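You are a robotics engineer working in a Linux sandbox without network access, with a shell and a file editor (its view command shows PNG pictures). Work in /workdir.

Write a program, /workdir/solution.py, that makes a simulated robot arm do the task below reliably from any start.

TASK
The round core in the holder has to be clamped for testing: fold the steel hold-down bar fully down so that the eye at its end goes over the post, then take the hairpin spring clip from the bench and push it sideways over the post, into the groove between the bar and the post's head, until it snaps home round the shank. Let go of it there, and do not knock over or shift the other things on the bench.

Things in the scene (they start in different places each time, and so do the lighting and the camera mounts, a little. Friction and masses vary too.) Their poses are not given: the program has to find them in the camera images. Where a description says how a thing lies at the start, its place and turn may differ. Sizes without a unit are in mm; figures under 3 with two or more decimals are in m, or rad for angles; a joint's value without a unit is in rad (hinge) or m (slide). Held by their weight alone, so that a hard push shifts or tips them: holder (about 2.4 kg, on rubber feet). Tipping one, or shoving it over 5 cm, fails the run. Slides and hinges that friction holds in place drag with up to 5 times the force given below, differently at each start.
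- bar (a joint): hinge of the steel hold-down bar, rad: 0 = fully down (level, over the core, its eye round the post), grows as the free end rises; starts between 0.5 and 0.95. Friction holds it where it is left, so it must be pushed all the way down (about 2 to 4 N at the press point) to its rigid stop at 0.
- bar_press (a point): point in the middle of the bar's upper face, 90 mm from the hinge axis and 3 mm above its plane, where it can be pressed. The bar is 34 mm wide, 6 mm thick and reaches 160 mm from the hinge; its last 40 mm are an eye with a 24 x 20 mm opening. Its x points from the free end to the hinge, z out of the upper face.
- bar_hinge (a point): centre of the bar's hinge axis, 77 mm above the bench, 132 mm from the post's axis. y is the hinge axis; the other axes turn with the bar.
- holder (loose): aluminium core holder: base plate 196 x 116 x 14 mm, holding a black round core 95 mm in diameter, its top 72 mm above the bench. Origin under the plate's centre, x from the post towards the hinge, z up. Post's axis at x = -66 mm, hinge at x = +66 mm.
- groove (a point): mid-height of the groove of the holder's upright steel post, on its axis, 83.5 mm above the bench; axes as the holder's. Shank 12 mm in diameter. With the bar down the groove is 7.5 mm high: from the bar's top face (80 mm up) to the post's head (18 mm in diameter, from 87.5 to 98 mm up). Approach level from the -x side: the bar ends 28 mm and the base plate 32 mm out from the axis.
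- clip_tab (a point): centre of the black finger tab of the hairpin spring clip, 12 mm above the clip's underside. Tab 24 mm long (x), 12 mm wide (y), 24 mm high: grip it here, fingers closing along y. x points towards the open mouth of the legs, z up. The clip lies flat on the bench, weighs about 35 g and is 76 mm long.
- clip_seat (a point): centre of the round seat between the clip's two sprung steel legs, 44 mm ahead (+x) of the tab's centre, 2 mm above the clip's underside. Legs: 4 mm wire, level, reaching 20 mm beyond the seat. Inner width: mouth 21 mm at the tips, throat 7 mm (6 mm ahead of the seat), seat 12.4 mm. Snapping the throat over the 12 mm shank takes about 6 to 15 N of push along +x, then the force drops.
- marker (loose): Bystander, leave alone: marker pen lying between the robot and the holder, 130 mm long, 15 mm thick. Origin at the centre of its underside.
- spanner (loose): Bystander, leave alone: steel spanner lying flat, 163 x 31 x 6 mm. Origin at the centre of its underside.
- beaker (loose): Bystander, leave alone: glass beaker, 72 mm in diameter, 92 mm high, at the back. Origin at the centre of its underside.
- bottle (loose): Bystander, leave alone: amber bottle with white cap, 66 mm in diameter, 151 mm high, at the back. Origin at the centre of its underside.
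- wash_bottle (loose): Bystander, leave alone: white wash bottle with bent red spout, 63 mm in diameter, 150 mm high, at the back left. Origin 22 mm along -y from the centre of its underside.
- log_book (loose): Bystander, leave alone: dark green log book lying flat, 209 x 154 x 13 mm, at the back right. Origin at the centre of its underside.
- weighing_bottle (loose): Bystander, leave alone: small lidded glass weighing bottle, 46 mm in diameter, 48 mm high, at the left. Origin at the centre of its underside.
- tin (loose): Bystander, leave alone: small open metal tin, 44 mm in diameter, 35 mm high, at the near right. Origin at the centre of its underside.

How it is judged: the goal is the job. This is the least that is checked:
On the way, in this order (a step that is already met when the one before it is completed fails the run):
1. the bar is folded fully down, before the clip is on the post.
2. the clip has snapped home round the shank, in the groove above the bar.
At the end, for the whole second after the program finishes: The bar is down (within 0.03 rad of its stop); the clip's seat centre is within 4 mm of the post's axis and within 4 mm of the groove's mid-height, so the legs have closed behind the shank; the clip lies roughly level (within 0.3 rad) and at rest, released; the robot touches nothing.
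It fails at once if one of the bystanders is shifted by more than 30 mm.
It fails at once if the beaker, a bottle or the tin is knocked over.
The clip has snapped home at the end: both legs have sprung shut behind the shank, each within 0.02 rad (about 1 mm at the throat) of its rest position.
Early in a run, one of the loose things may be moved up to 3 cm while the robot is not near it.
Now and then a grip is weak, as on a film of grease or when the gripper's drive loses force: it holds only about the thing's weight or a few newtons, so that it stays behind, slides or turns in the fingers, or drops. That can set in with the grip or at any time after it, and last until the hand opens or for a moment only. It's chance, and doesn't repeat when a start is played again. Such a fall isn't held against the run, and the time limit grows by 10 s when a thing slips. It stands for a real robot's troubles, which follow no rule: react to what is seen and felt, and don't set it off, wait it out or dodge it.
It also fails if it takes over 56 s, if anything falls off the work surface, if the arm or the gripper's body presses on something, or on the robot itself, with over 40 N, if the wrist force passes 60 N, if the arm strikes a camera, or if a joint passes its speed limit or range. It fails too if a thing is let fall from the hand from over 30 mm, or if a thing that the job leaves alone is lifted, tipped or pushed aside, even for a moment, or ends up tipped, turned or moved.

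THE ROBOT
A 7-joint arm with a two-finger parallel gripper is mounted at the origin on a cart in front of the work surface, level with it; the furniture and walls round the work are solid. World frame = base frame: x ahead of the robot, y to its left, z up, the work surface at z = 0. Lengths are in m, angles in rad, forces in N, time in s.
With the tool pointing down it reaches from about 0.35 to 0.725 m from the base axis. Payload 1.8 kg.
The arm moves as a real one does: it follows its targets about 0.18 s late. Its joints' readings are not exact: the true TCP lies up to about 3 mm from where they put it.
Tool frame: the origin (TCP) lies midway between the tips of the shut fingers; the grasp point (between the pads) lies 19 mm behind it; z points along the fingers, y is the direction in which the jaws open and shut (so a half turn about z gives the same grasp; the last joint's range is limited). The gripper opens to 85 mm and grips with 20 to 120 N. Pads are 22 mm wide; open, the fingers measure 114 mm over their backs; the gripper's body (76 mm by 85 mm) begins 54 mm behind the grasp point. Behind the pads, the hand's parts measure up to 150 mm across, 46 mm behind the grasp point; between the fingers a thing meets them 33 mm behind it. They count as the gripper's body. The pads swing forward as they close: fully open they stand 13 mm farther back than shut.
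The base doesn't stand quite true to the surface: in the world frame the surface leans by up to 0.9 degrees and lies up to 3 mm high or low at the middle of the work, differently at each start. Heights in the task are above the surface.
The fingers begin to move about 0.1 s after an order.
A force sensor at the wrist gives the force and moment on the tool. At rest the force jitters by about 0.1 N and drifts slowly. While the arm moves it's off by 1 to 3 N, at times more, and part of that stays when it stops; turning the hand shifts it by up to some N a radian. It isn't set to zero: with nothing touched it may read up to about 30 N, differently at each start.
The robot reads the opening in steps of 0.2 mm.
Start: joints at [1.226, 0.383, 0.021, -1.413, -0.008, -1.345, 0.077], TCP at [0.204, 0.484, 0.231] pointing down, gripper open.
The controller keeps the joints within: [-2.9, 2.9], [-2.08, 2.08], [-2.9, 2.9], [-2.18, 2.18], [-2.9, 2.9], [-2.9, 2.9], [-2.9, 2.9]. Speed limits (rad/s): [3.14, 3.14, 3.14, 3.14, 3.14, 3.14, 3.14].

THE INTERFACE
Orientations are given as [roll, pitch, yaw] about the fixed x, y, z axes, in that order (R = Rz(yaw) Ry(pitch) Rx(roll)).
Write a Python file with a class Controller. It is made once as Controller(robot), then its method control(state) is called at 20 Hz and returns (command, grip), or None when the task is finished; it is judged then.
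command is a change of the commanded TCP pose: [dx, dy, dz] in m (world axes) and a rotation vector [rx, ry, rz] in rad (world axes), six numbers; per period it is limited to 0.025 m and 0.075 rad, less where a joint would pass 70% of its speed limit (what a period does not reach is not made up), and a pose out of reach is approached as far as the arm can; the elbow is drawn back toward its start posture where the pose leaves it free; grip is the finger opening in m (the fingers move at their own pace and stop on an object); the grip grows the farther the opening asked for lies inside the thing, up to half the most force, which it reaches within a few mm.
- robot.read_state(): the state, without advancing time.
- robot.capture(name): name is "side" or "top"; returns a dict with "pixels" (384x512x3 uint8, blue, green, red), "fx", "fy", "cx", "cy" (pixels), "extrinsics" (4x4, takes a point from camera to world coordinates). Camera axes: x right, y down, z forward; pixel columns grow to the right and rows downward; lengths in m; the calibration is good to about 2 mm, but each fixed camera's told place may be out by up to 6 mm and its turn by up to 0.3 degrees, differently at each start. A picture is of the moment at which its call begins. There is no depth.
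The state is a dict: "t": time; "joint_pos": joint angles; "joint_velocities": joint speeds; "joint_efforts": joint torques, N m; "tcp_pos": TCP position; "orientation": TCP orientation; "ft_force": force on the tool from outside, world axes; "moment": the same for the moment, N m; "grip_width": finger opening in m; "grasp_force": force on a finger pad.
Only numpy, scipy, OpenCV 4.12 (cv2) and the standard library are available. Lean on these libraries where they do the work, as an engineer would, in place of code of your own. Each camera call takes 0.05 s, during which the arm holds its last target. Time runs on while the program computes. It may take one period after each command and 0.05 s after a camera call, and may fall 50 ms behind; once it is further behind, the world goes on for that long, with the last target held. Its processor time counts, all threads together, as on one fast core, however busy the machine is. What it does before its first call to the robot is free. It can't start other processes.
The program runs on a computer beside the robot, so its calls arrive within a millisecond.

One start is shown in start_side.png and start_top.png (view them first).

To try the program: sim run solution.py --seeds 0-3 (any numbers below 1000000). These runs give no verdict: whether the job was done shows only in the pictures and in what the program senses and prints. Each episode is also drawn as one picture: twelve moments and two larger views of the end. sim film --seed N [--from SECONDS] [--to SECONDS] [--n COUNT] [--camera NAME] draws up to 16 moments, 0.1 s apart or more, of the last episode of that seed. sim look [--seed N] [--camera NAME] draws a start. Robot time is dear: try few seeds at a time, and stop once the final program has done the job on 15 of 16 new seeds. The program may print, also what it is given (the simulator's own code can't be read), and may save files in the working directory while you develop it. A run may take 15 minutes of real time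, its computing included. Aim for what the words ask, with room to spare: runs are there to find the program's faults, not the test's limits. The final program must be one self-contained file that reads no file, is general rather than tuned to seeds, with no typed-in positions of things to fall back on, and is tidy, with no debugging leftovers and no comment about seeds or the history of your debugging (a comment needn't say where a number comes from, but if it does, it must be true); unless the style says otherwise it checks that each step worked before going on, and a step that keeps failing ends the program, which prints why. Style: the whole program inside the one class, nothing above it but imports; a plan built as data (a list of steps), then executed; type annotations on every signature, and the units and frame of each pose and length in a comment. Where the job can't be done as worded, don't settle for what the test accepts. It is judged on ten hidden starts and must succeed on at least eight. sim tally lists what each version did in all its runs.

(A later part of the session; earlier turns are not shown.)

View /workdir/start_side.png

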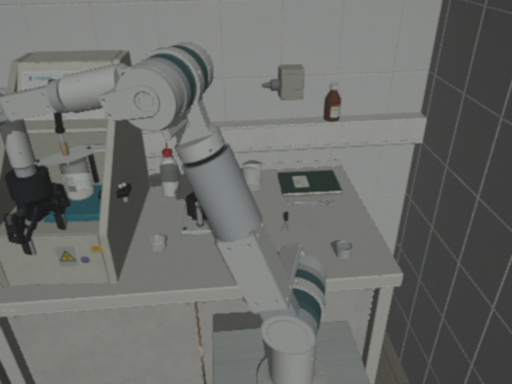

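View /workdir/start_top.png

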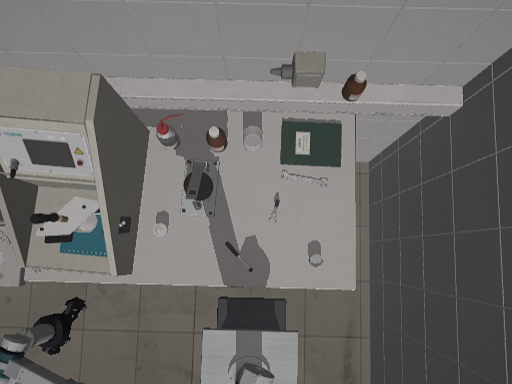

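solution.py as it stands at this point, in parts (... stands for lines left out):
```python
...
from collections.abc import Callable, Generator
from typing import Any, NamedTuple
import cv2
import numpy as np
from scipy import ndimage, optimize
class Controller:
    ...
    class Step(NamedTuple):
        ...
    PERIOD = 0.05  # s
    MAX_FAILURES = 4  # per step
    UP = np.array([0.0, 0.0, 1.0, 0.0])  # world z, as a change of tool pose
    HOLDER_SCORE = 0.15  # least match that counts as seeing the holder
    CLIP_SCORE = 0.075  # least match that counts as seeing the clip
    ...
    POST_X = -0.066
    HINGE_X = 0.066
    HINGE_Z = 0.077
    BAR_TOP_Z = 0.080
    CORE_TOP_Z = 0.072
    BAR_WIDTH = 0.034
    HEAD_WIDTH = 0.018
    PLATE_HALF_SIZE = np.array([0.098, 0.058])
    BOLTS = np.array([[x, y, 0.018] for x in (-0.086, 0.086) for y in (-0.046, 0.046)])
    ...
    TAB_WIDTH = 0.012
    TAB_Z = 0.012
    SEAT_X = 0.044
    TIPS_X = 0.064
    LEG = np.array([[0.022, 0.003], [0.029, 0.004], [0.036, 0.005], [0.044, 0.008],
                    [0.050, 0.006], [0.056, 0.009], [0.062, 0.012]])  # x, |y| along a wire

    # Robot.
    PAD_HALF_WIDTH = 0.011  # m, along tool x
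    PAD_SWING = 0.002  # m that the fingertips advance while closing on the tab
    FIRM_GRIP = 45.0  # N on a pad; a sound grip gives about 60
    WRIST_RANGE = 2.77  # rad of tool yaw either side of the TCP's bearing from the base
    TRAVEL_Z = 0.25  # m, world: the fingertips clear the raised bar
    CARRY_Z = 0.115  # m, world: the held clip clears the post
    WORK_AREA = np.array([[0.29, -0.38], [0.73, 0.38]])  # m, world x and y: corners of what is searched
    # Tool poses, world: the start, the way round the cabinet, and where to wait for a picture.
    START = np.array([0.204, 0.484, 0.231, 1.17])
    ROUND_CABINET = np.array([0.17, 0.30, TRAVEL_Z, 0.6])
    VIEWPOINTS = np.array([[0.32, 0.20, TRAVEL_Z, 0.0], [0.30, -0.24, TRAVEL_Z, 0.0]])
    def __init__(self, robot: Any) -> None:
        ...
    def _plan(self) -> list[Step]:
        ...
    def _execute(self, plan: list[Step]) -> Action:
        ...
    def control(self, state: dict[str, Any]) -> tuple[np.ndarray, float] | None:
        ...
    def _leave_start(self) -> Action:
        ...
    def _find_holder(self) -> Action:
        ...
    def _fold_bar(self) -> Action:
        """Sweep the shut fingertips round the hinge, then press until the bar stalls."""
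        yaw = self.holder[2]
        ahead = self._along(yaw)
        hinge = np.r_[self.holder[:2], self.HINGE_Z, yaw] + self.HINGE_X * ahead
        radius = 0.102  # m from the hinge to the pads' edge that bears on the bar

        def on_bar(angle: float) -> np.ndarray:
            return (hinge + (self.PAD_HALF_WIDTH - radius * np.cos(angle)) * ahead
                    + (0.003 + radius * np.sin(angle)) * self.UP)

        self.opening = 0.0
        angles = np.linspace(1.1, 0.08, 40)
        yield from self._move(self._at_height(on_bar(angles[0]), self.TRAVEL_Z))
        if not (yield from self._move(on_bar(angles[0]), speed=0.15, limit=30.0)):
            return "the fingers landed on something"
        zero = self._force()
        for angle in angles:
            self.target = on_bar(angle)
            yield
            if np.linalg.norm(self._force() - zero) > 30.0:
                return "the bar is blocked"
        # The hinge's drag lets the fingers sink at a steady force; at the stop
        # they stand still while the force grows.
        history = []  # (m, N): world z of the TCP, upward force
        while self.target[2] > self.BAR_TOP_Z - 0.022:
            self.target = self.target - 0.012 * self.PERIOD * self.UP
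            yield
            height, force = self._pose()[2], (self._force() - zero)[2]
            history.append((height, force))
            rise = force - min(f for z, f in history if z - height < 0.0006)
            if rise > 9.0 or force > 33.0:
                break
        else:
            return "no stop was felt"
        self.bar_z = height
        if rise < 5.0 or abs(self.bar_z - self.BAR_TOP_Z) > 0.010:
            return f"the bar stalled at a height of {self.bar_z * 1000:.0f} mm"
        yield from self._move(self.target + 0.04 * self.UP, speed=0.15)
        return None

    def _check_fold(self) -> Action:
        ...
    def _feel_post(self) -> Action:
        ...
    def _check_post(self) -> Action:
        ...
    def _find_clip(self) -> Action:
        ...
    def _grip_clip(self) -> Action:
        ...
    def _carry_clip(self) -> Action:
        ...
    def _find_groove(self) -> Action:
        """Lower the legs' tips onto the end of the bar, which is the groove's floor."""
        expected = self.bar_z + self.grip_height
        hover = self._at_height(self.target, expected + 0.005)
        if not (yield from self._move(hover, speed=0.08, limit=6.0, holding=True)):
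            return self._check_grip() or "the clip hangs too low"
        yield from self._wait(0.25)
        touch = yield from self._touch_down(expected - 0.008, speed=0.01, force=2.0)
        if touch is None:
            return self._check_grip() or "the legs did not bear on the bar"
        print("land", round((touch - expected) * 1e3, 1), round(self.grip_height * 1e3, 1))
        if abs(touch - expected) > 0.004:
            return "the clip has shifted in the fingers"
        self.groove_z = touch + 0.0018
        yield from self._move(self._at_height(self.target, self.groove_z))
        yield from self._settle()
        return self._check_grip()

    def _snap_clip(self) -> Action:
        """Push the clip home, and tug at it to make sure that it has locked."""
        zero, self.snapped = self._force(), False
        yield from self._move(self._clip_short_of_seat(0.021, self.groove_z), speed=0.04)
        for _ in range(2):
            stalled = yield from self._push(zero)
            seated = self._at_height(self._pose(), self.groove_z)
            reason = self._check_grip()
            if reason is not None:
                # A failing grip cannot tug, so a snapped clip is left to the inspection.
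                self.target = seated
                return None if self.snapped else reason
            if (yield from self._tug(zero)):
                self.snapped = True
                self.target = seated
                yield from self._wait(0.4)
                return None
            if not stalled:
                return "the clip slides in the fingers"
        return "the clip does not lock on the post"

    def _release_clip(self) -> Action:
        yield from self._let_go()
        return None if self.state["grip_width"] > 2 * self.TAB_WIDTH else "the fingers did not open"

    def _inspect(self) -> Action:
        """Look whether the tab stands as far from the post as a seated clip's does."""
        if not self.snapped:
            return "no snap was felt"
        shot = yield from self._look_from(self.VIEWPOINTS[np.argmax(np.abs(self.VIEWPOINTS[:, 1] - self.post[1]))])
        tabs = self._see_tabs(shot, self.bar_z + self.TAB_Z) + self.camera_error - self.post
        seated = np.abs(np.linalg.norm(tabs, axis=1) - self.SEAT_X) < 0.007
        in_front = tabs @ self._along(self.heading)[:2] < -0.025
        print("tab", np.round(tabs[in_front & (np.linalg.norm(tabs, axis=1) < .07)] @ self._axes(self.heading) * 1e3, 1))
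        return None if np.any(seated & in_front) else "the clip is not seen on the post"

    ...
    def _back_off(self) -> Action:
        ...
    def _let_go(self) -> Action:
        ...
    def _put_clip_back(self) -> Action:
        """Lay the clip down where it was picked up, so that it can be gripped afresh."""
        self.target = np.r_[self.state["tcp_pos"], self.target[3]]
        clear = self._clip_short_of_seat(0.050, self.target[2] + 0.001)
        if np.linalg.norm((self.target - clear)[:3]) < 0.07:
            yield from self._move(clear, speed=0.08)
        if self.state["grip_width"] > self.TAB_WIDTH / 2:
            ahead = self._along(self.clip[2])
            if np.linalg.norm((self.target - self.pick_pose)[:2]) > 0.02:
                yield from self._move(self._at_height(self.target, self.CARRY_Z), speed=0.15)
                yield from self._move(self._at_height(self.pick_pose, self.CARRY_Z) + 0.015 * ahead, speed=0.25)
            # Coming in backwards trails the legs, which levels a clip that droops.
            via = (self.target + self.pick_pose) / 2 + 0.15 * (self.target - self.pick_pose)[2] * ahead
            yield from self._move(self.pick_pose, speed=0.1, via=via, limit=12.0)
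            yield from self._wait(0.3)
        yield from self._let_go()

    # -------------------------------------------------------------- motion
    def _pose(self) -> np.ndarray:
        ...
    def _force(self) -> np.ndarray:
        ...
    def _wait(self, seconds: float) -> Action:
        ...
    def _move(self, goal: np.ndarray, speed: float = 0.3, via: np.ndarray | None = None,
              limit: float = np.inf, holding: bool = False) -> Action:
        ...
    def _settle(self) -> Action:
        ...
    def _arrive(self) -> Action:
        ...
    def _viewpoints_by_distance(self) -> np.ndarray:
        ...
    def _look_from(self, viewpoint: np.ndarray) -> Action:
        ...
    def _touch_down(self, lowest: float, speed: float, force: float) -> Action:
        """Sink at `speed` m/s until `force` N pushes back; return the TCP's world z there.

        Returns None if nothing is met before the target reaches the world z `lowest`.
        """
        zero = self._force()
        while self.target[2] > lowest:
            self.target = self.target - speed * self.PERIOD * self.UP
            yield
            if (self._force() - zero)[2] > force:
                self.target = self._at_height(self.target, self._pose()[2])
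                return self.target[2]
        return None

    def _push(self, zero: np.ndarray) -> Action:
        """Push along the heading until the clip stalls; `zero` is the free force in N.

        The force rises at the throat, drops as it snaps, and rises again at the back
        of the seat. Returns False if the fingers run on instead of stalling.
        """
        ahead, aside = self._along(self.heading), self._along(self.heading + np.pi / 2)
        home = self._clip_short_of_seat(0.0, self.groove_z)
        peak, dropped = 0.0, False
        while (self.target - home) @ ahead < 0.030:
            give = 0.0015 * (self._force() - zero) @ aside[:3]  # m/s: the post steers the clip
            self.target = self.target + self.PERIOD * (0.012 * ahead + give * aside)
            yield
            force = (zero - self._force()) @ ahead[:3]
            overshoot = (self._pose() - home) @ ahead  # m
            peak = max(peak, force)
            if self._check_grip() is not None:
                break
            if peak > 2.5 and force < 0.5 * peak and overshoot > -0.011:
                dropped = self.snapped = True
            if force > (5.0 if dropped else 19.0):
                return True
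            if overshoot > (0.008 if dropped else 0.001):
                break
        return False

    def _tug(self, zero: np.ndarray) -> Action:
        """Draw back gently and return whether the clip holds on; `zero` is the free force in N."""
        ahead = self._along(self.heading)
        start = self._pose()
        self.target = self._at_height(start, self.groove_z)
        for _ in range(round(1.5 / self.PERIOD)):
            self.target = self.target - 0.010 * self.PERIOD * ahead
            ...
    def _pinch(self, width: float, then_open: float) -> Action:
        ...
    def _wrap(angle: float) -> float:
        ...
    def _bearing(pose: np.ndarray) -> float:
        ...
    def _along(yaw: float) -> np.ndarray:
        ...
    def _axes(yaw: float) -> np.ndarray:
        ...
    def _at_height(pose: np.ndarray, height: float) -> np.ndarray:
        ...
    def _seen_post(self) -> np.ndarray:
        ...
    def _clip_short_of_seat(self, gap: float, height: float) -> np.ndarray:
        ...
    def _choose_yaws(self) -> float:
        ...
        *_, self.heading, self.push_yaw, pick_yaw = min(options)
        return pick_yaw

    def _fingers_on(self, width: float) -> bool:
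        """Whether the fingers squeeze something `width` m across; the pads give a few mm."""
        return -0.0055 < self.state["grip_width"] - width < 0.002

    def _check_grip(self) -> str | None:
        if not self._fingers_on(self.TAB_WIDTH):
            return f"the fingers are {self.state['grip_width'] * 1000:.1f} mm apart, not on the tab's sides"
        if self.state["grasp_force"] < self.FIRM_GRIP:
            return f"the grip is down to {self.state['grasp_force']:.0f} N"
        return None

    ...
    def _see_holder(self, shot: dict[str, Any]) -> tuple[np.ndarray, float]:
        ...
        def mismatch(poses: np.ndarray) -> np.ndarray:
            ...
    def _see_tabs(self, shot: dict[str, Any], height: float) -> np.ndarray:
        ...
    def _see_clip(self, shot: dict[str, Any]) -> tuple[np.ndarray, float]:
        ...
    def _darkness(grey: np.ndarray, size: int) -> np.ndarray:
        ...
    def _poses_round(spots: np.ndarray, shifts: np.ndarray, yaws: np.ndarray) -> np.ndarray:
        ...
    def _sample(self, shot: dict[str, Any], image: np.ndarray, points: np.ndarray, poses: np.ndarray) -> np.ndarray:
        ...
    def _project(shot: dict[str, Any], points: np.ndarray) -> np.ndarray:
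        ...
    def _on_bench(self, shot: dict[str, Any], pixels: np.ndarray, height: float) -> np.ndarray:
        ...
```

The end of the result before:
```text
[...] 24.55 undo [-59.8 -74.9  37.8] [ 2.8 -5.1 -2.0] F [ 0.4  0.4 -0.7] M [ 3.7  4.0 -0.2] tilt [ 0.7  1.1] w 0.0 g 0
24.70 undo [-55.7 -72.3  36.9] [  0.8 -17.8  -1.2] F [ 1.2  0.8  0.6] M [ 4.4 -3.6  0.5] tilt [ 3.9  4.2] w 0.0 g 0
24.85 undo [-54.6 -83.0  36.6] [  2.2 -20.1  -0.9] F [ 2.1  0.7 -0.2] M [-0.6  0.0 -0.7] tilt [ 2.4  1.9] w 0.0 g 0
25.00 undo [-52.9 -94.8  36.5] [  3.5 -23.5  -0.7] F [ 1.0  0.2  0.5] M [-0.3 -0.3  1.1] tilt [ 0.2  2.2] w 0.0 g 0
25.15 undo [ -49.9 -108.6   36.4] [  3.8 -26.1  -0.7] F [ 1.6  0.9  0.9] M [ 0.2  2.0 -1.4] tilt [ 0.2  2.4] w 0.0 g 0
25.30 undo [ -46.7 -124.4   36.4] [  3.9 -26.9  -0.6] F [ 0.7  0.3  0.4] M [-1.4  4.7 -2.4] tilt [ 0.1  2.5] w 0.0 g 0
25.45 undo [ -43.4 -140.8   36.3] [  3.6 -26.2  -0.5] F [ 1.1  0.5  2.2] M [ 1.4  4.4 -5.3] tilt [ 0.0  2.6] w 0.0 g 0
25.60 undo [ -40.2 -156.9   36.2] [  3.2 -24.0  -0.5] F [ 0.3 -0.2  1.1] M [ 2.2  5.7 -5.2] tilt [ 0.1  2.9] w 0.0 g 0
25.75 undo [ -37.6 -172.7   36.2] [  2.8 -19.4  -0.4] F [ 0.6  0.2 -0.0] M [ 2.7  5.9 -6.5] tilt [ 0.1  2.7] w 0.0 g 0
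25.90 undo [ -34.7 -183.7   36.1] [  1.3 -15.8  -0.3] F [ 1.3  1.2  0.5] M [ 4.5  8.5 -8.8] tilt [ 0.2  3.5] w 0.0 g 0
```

```bash
cd /workdir; python3 - <<'E'
import re
s=open('solution.py').read()
def rep(a,b,new):
    global s
    i=s.index(a); j=s.index(b,i); s=s[:i]+new+s[j:]
def sub(a,b):
    global s
    assert a in s,a
    s=s.replace(a,b)
s=re.sub(r' *print\("(land|tab|resync)".*\n','',s)
rep("        hover = self._at_height(self.target, expected","        touch = yield from self._touch_down(expected",'''        zero = self._force()
        hover = self._at_height(self.target, expected + 0.005)
        if (yield from self._move(hover, speed=0.06, limit=5.0, holding=True)):
            yield from self._wait(0.25)
        if self._check_grip() is not None or np.linalg.norm(self._force() - zero) > 4.0:
            return self._check_grip() or "the clip hangs too low"
''')
rep("    def _snap_clip","    def _release_clip",'''    def _snap_clip(self) -> Action:
        """Push the clip home, and tug at it to make sure that it has locked."""
        zero = self._force()
        yield from self._move(self._clip_short_of_seat(0.021, self.groove_z), speed=0.04)
        snapped = False
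        for _ in range(2):
            dropped, stalled = yield from self._push(zero)
            snapped = snapped or dropped
            seated = self._at_height(self._pose(), self.groove_z)
            reason = self._check_grip()
            if reason is not None:
                # A failing grip cannot tug, so a snapped clip is left to the inspection.
                self.target = seated
                return None if snapped else reason
            if (yield from self._tug(zero)):
                self.target = seated
                yield from self._wait(0.4)
                return None
            if not stalled:
                return "the clip slides in the fingers"
        return "the clip does not lock on the post"

''')
sub('''        if not self.snapped:
            return "no snap was felt"
''','')
s=re.sub(r' *self.snapped = False  #.*\n','',s)
rep("    def _push","    def _tug",'''    def _push(self, zero: np.ndarray) -> Action:
        """Push along the heading; `zero` is the free wrist force in N, world axes.

        The force rises at the throat, drops as it snaps, and rises again at the back
        of the seat. Returns whether it dropped, and whether the clip stalled.
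        """
        ahead, aside = self._along(self.heading), self._along(self.heading + np.pi / 2)
        home = self._clip_short_of_seat(0.0, self.groove_z)
        peak, dropped = 0.0, False
        loose_travel = 0.0  # m pushed with a failing grip
        while (self.target - home) @ ahead < 0.030 and loose_travel < 0.004:
            give = 0.0015 * (self._force() - zero) @ aside[:3]  # m/s: the post steers the clip
            self.target = self.target + self.PERIOD * (self.PUSH_SPEED * ahead + give * aside)
            yield
            force = (zero - self._force()) @ ahead[:3]
            overshoot = (self._pose() - home) @ ahead  # m
            peak = max(peak, force)
            if self._check_grip() is not None:
                peak = 0.0  # a drop now would be the fingers sliding
                loose_travel += self.PERIOD * self.PUSH_SPEED
            dropped = dropped or (peak > 2.5 and force < 0.5 * peak and overshoot > -0.011)
            if force > (5.0 if dropped else 19.0):
                return dropped, True
            if overshoot > (0.008 if dropped else 0.001):
                break
        return dropped, False

''')
sub("    FIRM_GRIP =","    PUSH_SPEED = 0.012  # m/s\n    FIRM_GRIP =")
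rep("        if self.state[\"grip_width\"] > self.TAB_WIDTH / 2:","        yield from self._let_go()\n\n    # ---",'''        ahead = self._along(self.clip[2])
        yield from self._wait(0.2)
        if self._fingers_on(self.TAB_WIDTH) and np.linalg.norm((self.target - self.pick_pose)[:2]) > 0.02:
            yield from self._move(self._at_height(self.target, self.CARRY_Z), speed=0.15)
            yield from self._move(self._at_height(self.pick_pose, self.CARRY_Z) + 0.015 * ahead, speed=0.25)
        if self.state["grip_width"] > self.TAB_WIDTH / 2:
            # Coming in backwards trails the legs, which levels a clip that droops.
            via = (self.target + self.pick_pose) / 2 + 0.15 * (self.target - self.pick_pose)[2] * ahead
            yield from self._move(self.pick_pose, speed=0.1, via=via, limit=12.0)
            yield from self._wait(0.3)
''')
sub("        if self._fingers_on(self.TAB_WIDTH) and np.linalg.norm((self.target - self.pick_pose)[:2]) > 0.02:","        if self._hand_full() and np.linalg.norm((self.target - self.pick_pose)[:2]) > 0.02:")
sub('''        if self.state["grip_width"] > self.TAB_WIDTH / 2:''','''        if self._hand_full():''')
sub("    def _check_grip",'''    def _hand_full(self) -> bool:
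        return self.state["grip_width"] > self.TAB_WIDTH / 2

    def _check_grip''')
sub('''        yield from self._move(self.pick_pose, speed=0.1, via=via''','''        yield from self._move(self.pick_pose, speed=0.1, via=via''')
open('solution.py','w').write(s)
E
cat solution.py
```

```text
"""Fold a core holder's bar over its post and lock it there with a hairpin clip."""
from collections.abc import Callable, Generator
from typing import Any, NamedTuple

import cv2
import numpy as np
from scipy import ndimage, optimize


class Controller:
    """The top camera finds the parts to within a centimetre; touch does the rest.

    Units are m, rad, N and s throughout. The tool always points down, so a tool
    pose is [x, y, z, yaw] of the TCP in the world frame. A part pose is
    [x, y, yaw] of the part's origin in the world frame.
    """

    # An action yields once per control period. A step's action returns None if
    # it worked, or else the reason why it did not.
    Action = Generator[None, None, Any]

    class Step(NamedTuple):
        name: str
        action: Callable[[], Generator[None, None, str | None]]
        resume_at: str  # the step to go on with after a failure
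        undo: Callable[[], Generator[None, None, None]] | None = None  # done first

    PERIOD = 0.05  # s
    MAX_FAILURES = 4  # per step
    UP = np.array([0.0, 0.0, 1.0, 0.0])  # world z, as a change of tool pose
    HOLDER_SCORE = 0.15  # least match that counts as seeing the holder
    CLIP_SCORE = 0.075  # least match that counts as seeing the clip

    # Holder frame, m: origin under the plate's centre, x from post to hinge, z up.
    POST_X = -0.066
    HINGE_X = 0.066
    HINGE_Z = 0.077
    BAR_TOP_Z = 0.080
    CORE_TOP_Z = 0.072
    BAR_WIDTH = 0.034
    HEAD_WIDTH = 0.018
    PLATE_HALF_SIZE = np.array([0.098, 0.058])
    BOLTS = np.array([[x, y, 0.018] for x in (-0.086, 0.086) for y in (-0.046, 0.046)])

    # Clip frame, m: origin under the tab's centre, x towards the mouth, z up.
    TAB_WIDTH = 0.012
    TAB_Z = 0.012
    SEAT_X = 0.044
    TIPS_X = 0.064
    LEG = np.array([[0.022, 0.003], [0.029, 0.004], [0.036, 0.005], [0.044, 0.008],
                    [0.050, 0.006], [0.056, 0.009], [0.062, 0.012]])  # x, |y| along a wire

    # Robot.
    PAD_HALF_WIDTH = 0.011  # m, along tool x
    PAD_SWING = 0.002  # m that the fingertips advance while closing on the tab
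    PUSH_SPEED = 0.012  # m/s
    FIRM_GRIP = 45.0  # N on a pad; a sound grip gives about 60
    WRIST_RANGE = 2.77  # rad of tool yaw either side of the TCP's bearing from the base
    TRAVEL_Z = 0.25  # m, world: the fingertips clear the raised bar
    CARRY_Z = 0.115  # m, world: the held clip clears the post
    WORK_AREA = np.array([[0.29, -0.38], [0.73, 0.38]])  # m, world x and y: corners of what is searched
    # Tool poses, world: the start, the way round the cabinet, and where to wait for a picture.
    START = np.array([0.204, 0.484, 0.231, 1.17])
    ROUND_CABINET = np.array([0.17, 0.30, TRAVEL_Z, 0.6])
    VIEWPOINTS = np.array([[0.32, 0.20, TRAVEL_Z, 0.0], [0.30, -0.24, TRAVEL_Z, 0.0]])

    def __init__(self, robot: Any) -> None:
        cv2.setNumThreads(1)
        self.robot = robot
        self.state: dict[str, Any] = {}
        self.target = self.START.copy()  # tool pose, world: where the arm is to go
        self.sent = self.START.copy()  # tool pose, world: where it has been told to go
        self.opening = 0.0  # m, finger opening asked for
        self.holder = np.zeros(3)  # part pose, world, as the camera sees it
        self.holder_score = 0.0  # how well it matched there
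        self.clip = np.zeros(3)  # part pose, world
        self.post = np.zeros(2)  # m, world x and y of the post's axis, as felt
        self.camera_error = np.zeros(2)  # m, world x and y: felt minus seen
        self.bar_z = 0.0  # m, world z of the folded bar's top face, as felt
        self.pick_pose = np.zeros(4)  # tool pose, world, in which the clip was gripped
        self.grip_height = 0.0  # m from the held clip's underside up to the TCP
        self.heading = 0.0  # rad, world yaw of the direction the clip is pushed in
        self.push_yaw = 0.0  # rad, world yaw of the tool meanwhile
        self.groove_z = 0.0  # m, world z of the TCP with the legs in mid-groove
        self.run = self._execute(self._plan())

    # ---------------------------------------------------------------- plan

    def _plan(self) -> list[Step]:
        step = self.Step
        return [
            step("leave start", self._leave_start, "leave start"),
            step("find holder", self._find_holder, "find holder"),
            step("fold bar", self._fold_bar, "find holder", self._back_off),
            step("check fold", self._check_fold, "find holder"),
            step("feel post", self._feel_post, "find holder", self._back_off),
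            step("check post", self._check_post, "feel post"),
            step("find clip", self._find_clip, "find clip"),
            step("grip clip", self._grip_clip, "find clip", self._let_go),
            step("carry clip", self._carry_clip, "find clip", self._put_clip_back),
            step("find groove", self._find_groove, "find clip", self._put_clip_back),
            step("snap clip", self._snap_clip, "inspect", self._put_clip_back),
            step("release clip", self._release_clip, "release clip"),
            step("inspect", self._inspect, "find clip"),
        ]

    def _execute(self, plan: list[Step]) -> Action:
        names = [step.name for step in plan]
        failures = dict.fromkeys(names, 0)
        index = 0
        while index < len(plan):
            step = plan[index]
            reason = yield from step.action()
            if reason is None:
                index += 1
                continue
            print(f"{self.state['t']:.1f} s: '{step.name}' failed: {reason}")
            if step.undo is not None:
                yield from step.undo()
            failures[step.name] += 1
            if failures[step.name] >= self.MAX_FAILURES:
                print(f"Giving up: '{step.name}' failed {self.MAX_FAILURES} times: {reason}")
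                return
            index = names.index(step.resume_at)
        print(f"{self.state['t']:.1f} s: done, the bar is down and the clip is on the post")

    def control(self, state: dict[str, Any]) -> tuple[np.ndarray, float] | None:
        self.state = state
        try:
            next(self.run)
        except StopIteration:
            return None
        change = self.target - self.sent
        change /= max(1.0, np.linalg.norm(change[:3]) / 0.024, abs(change[3]) / 0.074)
        self.sent = self.sent + change
        return np.r_[change[:3], 0.0, 0.0, change[3]], self.opening

    # --------------------------------------------------------------- steps

    def _leave_start(self) -> Action:
        yield from self._move(self.VIEWPOINTS[0], via=self.ROUND_CABINET)
        yield from self._wait(0.2)
        arrived = np.linalg.norm((self._pose() - self.target)[:3]) < 0.03
        return None if arrived else "the arm did not get round the cabinet"

    def _find_holder(self) -> Action:
        for viewpoint in self._viewpoints_by_distance():
            holder, score = self._see_holder((yield from self._look_from(viewpoint)))
            if score > self.HOLDER_SCORE:
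                self.holder, self.holder_score = holder, score
                return None
        return "the holder is not in sight"

    def _fold_bar(self) -> Action:
        """Sweep the shut fingertips round the hinge, then press until the bar stalls."""
        yaw = self.holder[2]
        ahead = self._along(yaw)
        hinge = np.r_[self.holder[:2], self.HINGE_Z, yaw] + self.HINGE_X * ahead
        radius = 0.102  # m from the hinge to the pads' edge that bears on the bar

        def on_bar(angle: float) -> np.ndarray:
            return (hinge + (self.PAD_HALF_WIDTH - radius * np.cos(angle)) * ahead
                    + (0.003 + radius * np.sin(angle)) * self.UP)

        self.opening = 0.0
        angles = np.linspace(1.1, 0.08, 40)
        yield from self._move(self._at_height(on_bar(angles[0]), self.TRAVEL_Z))
        if not (yield from self._move(on_bar(angles[0]), speed=0.15, limit=30.0)):
            return "the fingers landed on something"
        zero = self._force()
        for angle in angles:
            self.target = on_bar(angle)
            yield
            if np.linalg.norm(self._force() - zero) > 30.0:
                return "the bar is blocked"
        # The hinge's drag lets the fingers sink at a steady force; at the stop
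        # they stand still while the force grows.
        history = []  # (m, N): world z of the TCP, upward force
        while self.target[2] > self.BAR_TOP_Z - 0.022:
            self.target = self.target - 0.012 * self.PERIOD * self.UP
            yield
            height, force = self._pose()[2], (self._force() - zero)[2]
            history.append((height, force))
            rise = force - min(f for z, f in history if z - height < 0.0006)
            if rise > 9.0 or force > 33.0:
                break
        else:
            return "no stop was felt"
        self.bar_z = height
        if rise < 5.0 or abs(self.bar_z - self.BAR_TOP_Z) > 0.010:
            return f"the bar stalled at a height of {self.bar_z * 1000:.0f} mm"
        yield from self._move(self.target + 0.04 * self.UP, speed=0.15)
        return None

    def _check_fold(self) -> Action:
        """Look again: if the holder was moved, the fingers may have come down beside the bar."""
        before = self.holder
        reason = yield from self._find_holder()
        _, aside = (self.holder - before)[:2] @ self._axes(before[2])
        return f"the holder has moved sideways by {abs(aside) * 1000:.0f} mm" if abs(aside) > 0.012 else reason

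    def _feel_post(self) -> Action:
        """Pinch the bar's eye from the sides and the post's head from front and back."""
        yaw = self.holder[2]
        above = np.r_[self._seen_post(), self.bar_z + 0.035, yaw]
        self.opening = 0.062
        yield from self._move(above, via=self._at_height(above, self.TRAVEL_Z))
        if not (yield from self._move(self._at_height(above, self.bar_z - 0.006), speed=0.08, limit=8.0)):
            return "a finger landed on the holder"
        on_bar = yield from self._pinch(self.BAR_WIDTH, then_open=0.050)
        if on_bar is None:
            return "the bar's eye is not between the fingers"
        yield from self._move(self._at_height(on_bar, self.bar_z + 0.006), speed=0.08)
        yield from self._move(self.target - [0.0, 0.0, 0.0, np.pi / 2])
        on_head = yield from self._pinch(self.HEAD_WIDTH, then_open=0.040)
        if on_head is None:
            return "the post's head is not between the fingers"
        ahead = self._along(yaw)
        self.post = (on_bar + ahead * ((on_head - on_bar) @ ahead))[:2]
        self.camera_error = self.post - self._seen_post()
        yield from self._move(self.target + 0.03 * self.UP, speed=0.15)
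        return None

    def _check_post(self) -> Action:
        before = self._seen_post()
        reason = yield from self._find_holder()
        shift = np.linalg.norm(self._seen_post() - before)
        return f"the holder has moved by {shift * 1000:.0f} mm" if shift > 0.004 else reason

    def _find_clip(self) -> Action:
        for viewpoint in self._viewpoints_by_distance():
            shot = yield from self._look_from(viewpoint)
            holder, score = self._see_holder(shot)
            if score > 0.95 * self.holder_score:  # in full view: follow it if it was nudged
                self.holder = holder
                self.post = self._seen_post() + self.camera_error
            self.clip, score = self._see_clip(shot)
            if score > self.CLIP_SCORE:
                self.clip[:2] += self.camera_error
                return None
        return "the clip is not in sight"

    def _grip_clip(self) -> Action:
        """Feel for the bench on both sides of the tab, then grip just above it."""
        pick_yaw = self._choose_yaws()
        bench_z = self.bar_z - self.BAR_TOP_Z
        over = np.r_[self.clip[:2], self.CARRY_Z + 0.02, pick_yaw]
        beside_holder = np.linalg.norm(self.clip[:2] - self.post) < 0.12
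        self.opening = 0.040
        yield from self._move(over, via=self._at_height((self.target + over) / 2, self.TRAVEL_Z))
        if not (yield from self._move(self._at_height(over, bench_z + 0.036),
                                      speed=0.05 if beside_holder else 0.2, limit=10.0)):
            return "the hand struck something"
        if not (yield from self._arrive()):
            return "the arm cannot reach the clip"
        touch = yield from self._touch_down(bench_z - 0.020, speed=0.03, force=3.0)
        if touch is None or touch > bench_z + 0.014:
            return "the fingers did not come down on the bench"
        yield from self._move(self._at_height(over, touch + self.PAD_SWING + 0.002))
        yield from self._settle()
        self.opening = 0.0
        yield from self._wait(0.5)
        self.pick_pose = self._at_height(over, self._pose()[2])
        self.grip_height = self.pick_pose[2] - touch - self.PAD_SWING
        return self._check_grip()

    def _carry_clip(self) -> Action:
        lifted = self._at_height(self.target, self.CARRY_Z)
        for goal, speed in ((lifted, 0.15), (self._clip_short_of_seat(0.038, self.CARRY_Z), 0.25)):
            if not (yield from self._move(goal, speed=speed, limit=12.0, holding=True)):
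                return self._check_grip() or "the clip struck something"
        if not (yield from self._arrive()):
            return "the arm cannot reach the post"
        return self._check_grip()

    def _find_groove(self) -> Action:
        """Lower the legs' tips onto the end of the bar, which is the groove's floor."""
        expected = self.bar_z + self.grip_height
        zero = self._force()
        hover = self._at_height(self.target, expected + 0.005)
        if (yield from self._move(hover, speed=0.06, limit=5.0, holding=True)):
            yield from self._wait(0.25)
        if self._check_grip() is not None or np.linalg.norm(self._force() - zero) > 4.0:
            return self._check_grip() or "the clip hangs too low"
        touch = yield from self._touch_down(expected - 0.008, speed=0.01, force=2.0)
        if touch is None:
            return self._check_grip() or "the legs did not bear on the bar"
        if abs(touch - expected) > 0.004:
            return "the clip has shifted in the fingers"
        self.groove_z = touch + 0.0018
        yield from self._move(self._at_height(self.target, self.groove_z))
        yield from self._settle()
        return self._check_grip()

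    def _snap_clip(self) -> Action:
        """Push the clip home, and tug at it to make sure that it has locked."""
        zero = self._force()
        yield from self._move(self._clip_short_of_seat(0.021, self.groove_z), speed=0.04)
        snapped = False
        for _ in range(2):
            dropped, stalled = yield from self._push(zero)
            snapped = snapped or dropped
            seated = self._at_height(self._pose(), self.groove_z)
            reason = self._check_grip()
< truncated lines 305-402 >
...            return True
            yield
        return np.linalg.norm(error[:3]) < 0.010 and abs(error[3]) < 0.05

    def _arrive(self) -> Action:
        """Settle in free space, ordering again what a joint's limit has cut off the way."""
        if (yield from self._settle()):
            return True
        self.sent = self._pose()
        return (yield from self._settle())

    def _viewpoints_by_distance(self) -> np.ndarray:
        return self.VIEWPOINTS[np.argsort(np.linalg.norm((self.VIEWPOINTS - self.target)[:, :2], axis=1))]

    def _look_from(self, viewpoint: np.ndarray) -> Action:
        """Withdraw to a viewpoint (tool pose, world; any yaw will do) and return the top picture."""
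        if np.linalg.norm((viewpoint - self.target)[:3]) > 0.02:
            bearing = self._bearing(viewpoint)
            goal = np.r_[viewpoint[:3], np.clip(self.target[3], bearing - 2.4, bearing + 2.4)]
            yield from self._move(goal, via=np.r_[max(self.target[0], 0.40), self.target[1], goal[2:]])
        yield from self._wait(0.1)
        return self.robot.capture("top")

    def _touch_down(self, lowest: float, speed: float, force: float) -> Action:
        """Sink at `speed` m/s until `force` N pushes back; return the TCP's world z there.

        Returns None if nothing is met before the target reaches the world z `lowest`.
        """
        zero = self._force()
        while self.target[2] > lowest:
            self.target = self.target - speed * self.PERIOD * self.UP
            yield
            if (self._force() - zero)[2] > force:
                self.target = self._at_height(self.target, self._pose()[2])
                return self.target[2]
        return None

    def _push(self, zero: np.ndarray) -> Action:
        """Push along the heading; `zero` is the free wrist force in N, world axes.

        The force rises at the throat, drops as it snaps, and rises again at the back
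        of the seat. Returns whether it dropped, and whether the clip stalled.
        """
        ahead, aside = self._along(self.heading), self._along(self.heading + np.pi / 2)
        home = self._clip_short_of_seat(0.0, self.groove_z)
        peak, dropped = 0.0, False
        loose_travel = 0.0  # m pushed with a failing grip
        while (self.target - home) @ ahead < 0.030 and loose_travel < 0.004:
            give = 0.0015 * (self._force() - zero) @ aside[:3]  # m/s: the post steers the clip
            self.target = self.target + self.PERIOD * (self.PUSH_SPEED * ahead + give * aside)
            yield
            force = (zero - self._force()) @ ahead[:3]
            overshoot = (self._pose() - home) @ ahead  # m
            peak = max(peak, force)
            if self._check_grip() is not None:
                peak = 0.0  # a drop now would be the fingers sliding
                loose_travel += self.PERIOD * self.PUSH_SPEED
            dropped = dropped or (peak > 2.5 and force < 0.5 * peak and overshoot > -0.011)
            if force > (5.0 if dropped else 19.0):
                return dropped, True
            if overshoot > (0.008 if dropped else 0.001):
                break
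        return dropped, False

    def _tug(self, zero: np.ndarray) -> Action:
        """Draw back gently and return whether the clip holds on; `zero` is the free force in N."""
        ahead = self._along(self.heading)
        start = self._pose()
        self.target = self._at_height(start, self.groove_z)
        for _ in range(round(1.5 / self.PERIOD)):
            self.target = self.target - 0.010 * self.PERIOD * ahead
            yield
            if (self._force() - zero) @ ahead[:3] > 2.2:
                return True
            if (start - self._pose()) @ ahead > 0.005:
                break
        return False

    def _pinch(self, width: float, then_open: float) -> Action:
        """Close on a fixed part `width` m across, yielding sideways, and open to `then_open` m.

        Returns the tool pose (world) centred on the part, or None if it was not there.
        """
        yield from self._wait(0.15)
        across = self._along(self.target[3] + np.pi / 2)
        tight = width - 0.007
        for opening in np.r_[np.arange(self.opening, tight, -0.04 * self.PERIOD), [tight] * 5]:
            self.opening = opening
            self.target = self.target + 0.5 * across * ((self._pose() - self.target) @ across)
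            yield
        centred = self._pose() if self._fingers_on(width) else None
        self.opening = then_open
        yield from self._wait(0.2)
        return centred

    # ------------------------------------------------------------ geometry

    @staticmethod
    def _wrap(angle: float) -> float:
        return (angle + np.pi) % (2 * np.pi) - np.pi

    @staticmethod
    def _bearing(pose: np.ndarray) -> float:
        """The world yaw at which a world pose lies from the robot's base."""
        return float(np.arctan2(pose[1], pose[0]))

    @staticmethod
    def _along(yaw: float) -> np.ndarray:
        """The level unit vector with this world yaw, as a change of tool pose."""
        return np.array([np.cos(yaw), np.sin(yaw), 0.0, 0.0])

    @staticmethod
    def _axes(yaw: float) -> np.ndarray:
        """The level x and y axes of a frame with this world yaw, as columns."""
        return np.array([[np.cos(yaw), -np.sin(yaw)], [np.sin(yaw), np.cos(yaw)]])

    @staticmethod
    def _at_height(pose: np.ndarray, height: float) -> np.ndarray:
        """The tool pose moved to a world z in m."""
        return np.r_[pose[:2], height, pose[3]]

    def _seen_post(self) -> np.ndarray:
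        """World x and y in m of the post's axis, as the camera sees it."""
        return self.holder[:2] + self.POST_X * self._along(self.holder[2])[:2]

    def _clip_short_of_seat(self, gap: float, height: float) -> np.ndarray:
        """The tool pose (world, at z `height`) with the clip's seat `gap` m short of the post."""
        return np.r_[self.post, height, self.push_yaw] - (self.SEAT_X + gap) * self._along(self.heading)

    def _choose_yaws(self) -> float:
        """Set the push's heading and tool yaw, and return the tool yaw (world) for the pick.

        The tab can be gripped either way round, but the last joint must reach both
        poses; where it cannot, the round post is approached slightly askew.
        """
        pick_bearing = self._bearing(self.clip)
        options = []
        for flip in (0.0, np.pi):
            pick_turn = self._wrap(self.clip[2] + flip - pick_bearing)
            for skew in np.linspace(-0.4, 0.4, 41):
                heading = self.holder[2] + skew
                push_bearing = self._bearing(self.post - (self.SEAT_X + 0.02) * self._along(heading)[:2])
                push_turn = self._wrap(heading + flip - push_bearing)
                excess = max(abs(pick_turn), abs(push_turn), self.WRIST_RANGE)
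                options.append((excess, flip, abs(skew), heading, push_bearing + push_turn, pick_bearing + pick_turn))
        *_, self.heading, self.push_yaw, pick_yaw = min(options)
        return pick_yaw

    def _fingers_on(self, width: float) -> bool:
        """Whether the fingers squeeze something `width` m across; the pads give a few mm."""
        return -0.0055 < self.state["grip_width"] - width < 0.002

    def _hand_full(self) -> bool:
        return self.state["grip_width"] > self.TAB_WIDTH / 2

    def _check_grip(self) -> str | None:
        if not self._fingers_on(self.TAB_WIDTH):
            return f"the fingers are {self.state['grip_width'] * 1000:.1f} mm apart, not on the tab's sides"
        if self.state["grasp_force"] < self.FIRM_GRIP:
            return f"the grip is down to {self.state['grasp_force']:.0f} N"
        return None

    # -------------------------------------------------------------- vision

    def _see_holder(self, shot: dict[str, Any]) -> tuple[np.ndarray, float]:
        """Fit the black core and the four bolt heads; return the part pose and its score."""
        grey = shot["pixels"].max(axis=2).astype(np.float32)
        patches = self._darkness(grey, 41)
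        dots = cv2.GaussianBlur(self._darkness(grey, 7), (0, 0), 0.9)
        angles = np.radians([50, 70, 90, 110, 130, -50, -70, -90, -110, -130])
        # Holder frame, m: points of the core's top on both sides of the bar.
        core = np.c_[0.040 * np.cos(angles), 0.040 * np.sin(angles), np.full(10, self.CORE_TOP_Z)]

        def mismatch(poses: np.ndarray) -> np.ndarray:
            return -(self._sample(shot, dots, self.BOLTS, poses).mean(-1)
                     * self._sample(shot, patches, core, poses).mean(-1))

        blurred = cv2.GaussianBlur(patches, (0, 0), 11)
        rows, cols = np.nonzero((blurred == cv2.dilate(blurred, np.ones((7, 7), np.uint8))) & (blurred > 0.15))
        darkest_first = np.argsort(-blurred[rows, cols])
        spots = self._on_bench(shot, np.c_[cols, rows][darkest_first], self.CORE_TOP_Z)
        # The waiting hand is black too, but nearer than the holder's plate could stand.
        spots = spots[spots[:, 0] > self.WORK_AREA[0, 0] + self.PLATE_HALF_SIZE[0]][:4]
        shifts = np.linspace(-0.021, 0.021, 11)
        poses = self._poses_round(spots, shifts, np.linspace(-0.8, 0.8, 33))
        if len(poses) == 0:
            return np.zeros(3), 0.0
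        start = poses[np.argmin(mismatch(poses))]
        simplex = start + np.vstack([np.zeros(3), np.diag([0.002, 0.002, 0.04])])
        fit = optimize.minimize(mismatch, start, method="Nelder-Mead",
                                options={"initial_simplex": simplex, "xatol": 2e-4, "fatol": 1e-3})
        return fit.x, -fit.fun

    def _see_tabs(self, shot: dict[str, Any], height: float) -> np.ndarray:
        """World x and y in m, at world z `height`, of the black blobs as long as the clip's tab."""
        dark = self._darkness(cv2.cvtColor(shot["pixels"], cv2.COLOR_BGR2GRAY).astype(np.float32), 13)
        # Comparing with the darkest pixel nearby parts a black thing from its shadow.
        black = (dark > 0.3) & (dark > 0.65 * cv2.dilate(dark, np.ones((7, 7), np.uint8)))
        _, labels, stats, centres = cv2.connectedComponentsWithStats(black.astype(np.uint8), connectivity=4)
        pixel_size = shot["extrinsics"][2][3] / shot["fx"]  # m on the bench
        areas = stats[:, cv2.CC_STAT_AREA] * pixel_size ** 2
        tabs = []
        for label in np.nonzero((areas > 180e-6) & (areas < 800e-6))[0]:
            left, top, width, tall = stats[label, :4]
            _, sides, _ = cv2.minAreaRect(np.argwhere(labels[top:top + tall, left:left + width] == label))
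            if 0.020 < (max(sides) + 1) * pixel_size < 0.042:
                tabs.append(label)
        return self._on_bench(shot, centres[tabs], height)

    def _see_clip(self, shot: dict[str, Any]) -> tuple[np.ndarray, float]:
        """Find a tab with two wires, off the holder and hand; return the part pose and its score."""
        grey = cv2.cvtColor(shot["pixels"], cv2.COLOR_BGR2GRAY)
        dark = self._darkness(grey.astype(np.float32), 13)
        smooth = cv2.medianBlur(grey, 9).astype(np.float32)
        contrast = np.minimum(np.abs(grey - smooth) / (smooth + 1.0), 0.25)
        wires = np.sqrt(cv2.GaussianBlur(contrast, (0, 0), 0.7))
        # Clip frame, m: points on the tab, round it, on the legs and round them.
        tab = np.array([[x, y, self.TAB_Z] for x in (-0.010, -0.003, 0.003, 0.010) for y in (-0.004, 0.004)])
        off_tab = np.array([[x, y, self.TAB_Z] for x, y in ((-0.020, 0), (0.022, 0), (0, 0.014), (0, -0.014))])
        legs = np.array([[x, side * y, 0.002] for x, y in self.LEG for side in (-1, 1)])
        off_legs = np.array([[x, side * (y + 0.010), 0.002] for x, y in self.LEG[1::2] for side in (-1, 1)]
                            + [[self.TIPS_X + 0.010, y, 0.002] for y in (-0.007, 0.0, 0.007)])
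        spots = self._see_tabs(shot, self.TAB_Z)
        from_holder = (spots - self.holder[:2]) @ self._axes(self.holder[2])
        hand = self._project(shot, self.target[:3])
        from_hand = self._project(shot, np.c_[spots, np.zeros(len(spots))]) - hand  # pixels
        spots = spots[np.any(np.abs(from_holder) > self.PLATE_HALF_SIZE, axis=1)
                      & (np.linalg.norm(from_hand, axis=1) > 25)]
        poses = self._poses_round(spots, np.zeros(1), np.arange(-np.pi, np.pi, 0.015))
        if len(poses) == 0:
            return np.zeros(3), 0.0
        block = self._sample(shot, dark, tab, poses).mean(-1) - self._sample(shot, dark, off_tab, poses).mean(-1)
        fork = self._sample(shot, wires, legs, poses).mean(-1) - self._sample(shot, wires, off_legs, poses).mean(-1)
        scores = np.maximum(block, 0.0) * fork
        return poses[np.argmax(scores)], scores.max()

    @staticmethod
    def _darkness(grey: np.ndarray, size: int) -> np.ndarray:
        """How much darker than their surroundings (0 to 1) things under `size` pixels are."""
        return 1.0 - grey / (cv2.morphologyEx(grey, cv2.MORPH_CLOSE, np.ones((size, size), np.uint8)) + 1.0)

    @staticmethod
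    def _poses_round(spots: np.ndarray, shifts: np.ndarray, yaws: np.ndarray) -> np.ndarray:
        """Part poses (world) for every spot, every shift in m along x and y, and every yaw."""
        grid = np.stack(np.meshgrid(shifts, shifts, yaws), -1).reshape(-1, 3)
        return (np.c_[spots, np.zeros(len(spots))][:, None] + grid).reshape(-1, 3)

    def _sample(self, shot: dict[str, Any], image: np.ndarray, points: np.ndarray, poses: np.ndarray) -> np.ndarray:
        """The image's values at a part's points (m, part frame) for each part pose (world)."""
        x, y, yaw = np.moveaxis(poses[..., None, :], -1, 0)
        cos, sin = np.cos(yaw), np.sin(yaw)
        world = np.stack(np.broadcast_arrays(x + cos * points[:, 0] - sin * points[:, 1],
                                             y + sin * points[:, 0] + cos * points[:, 1], points[:, 2]), -1)
        pixels = self._project(shot, world)
        return ndimage.map_coordinates(image, [pixels[..., 1], pixels[..., 0]], order=1)

    @staticmethod
    def _project(shot: dict[str, Any], points: np.ndarray) -> np.ndarray:
        """Pixel column and row of points given in m in the world frame."""
        camera = np.asarray(shot["extrinsics"])
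        local = (points - camera[:3, 3]) @ camera[:3, :3]
        return local[..., :2] / local[..., 2:] * [shot["fx"], shot["fy"]] + [shot["cx"], shot["cy"]]

    def _on_bench(self, shot: dict[str, Any], pixels: np.ndarray, height: float) -> np.ndarray:
        """World x and y in m where the pixels' rays cross world z `height`, if within the work area."""
        camera = np.asarray(shot["extrinsics"])
        slopes = (pixels - [shot["cx"], shot["cy"]]) / [shot["fx"], shot["fy"]]
        rays = np.c_[slopes, np.ones(len(pixels))] @ camera[:3, :3].T
        spots = camera[:2, 3] + rays[:, :2] * (height - camera[2, 3]) / rays[:, 2:]
        return spots[np.all((spots > self.WORK_AREA[0]) & (spots < self.WORK_AREA[1]), axis=1)]
```

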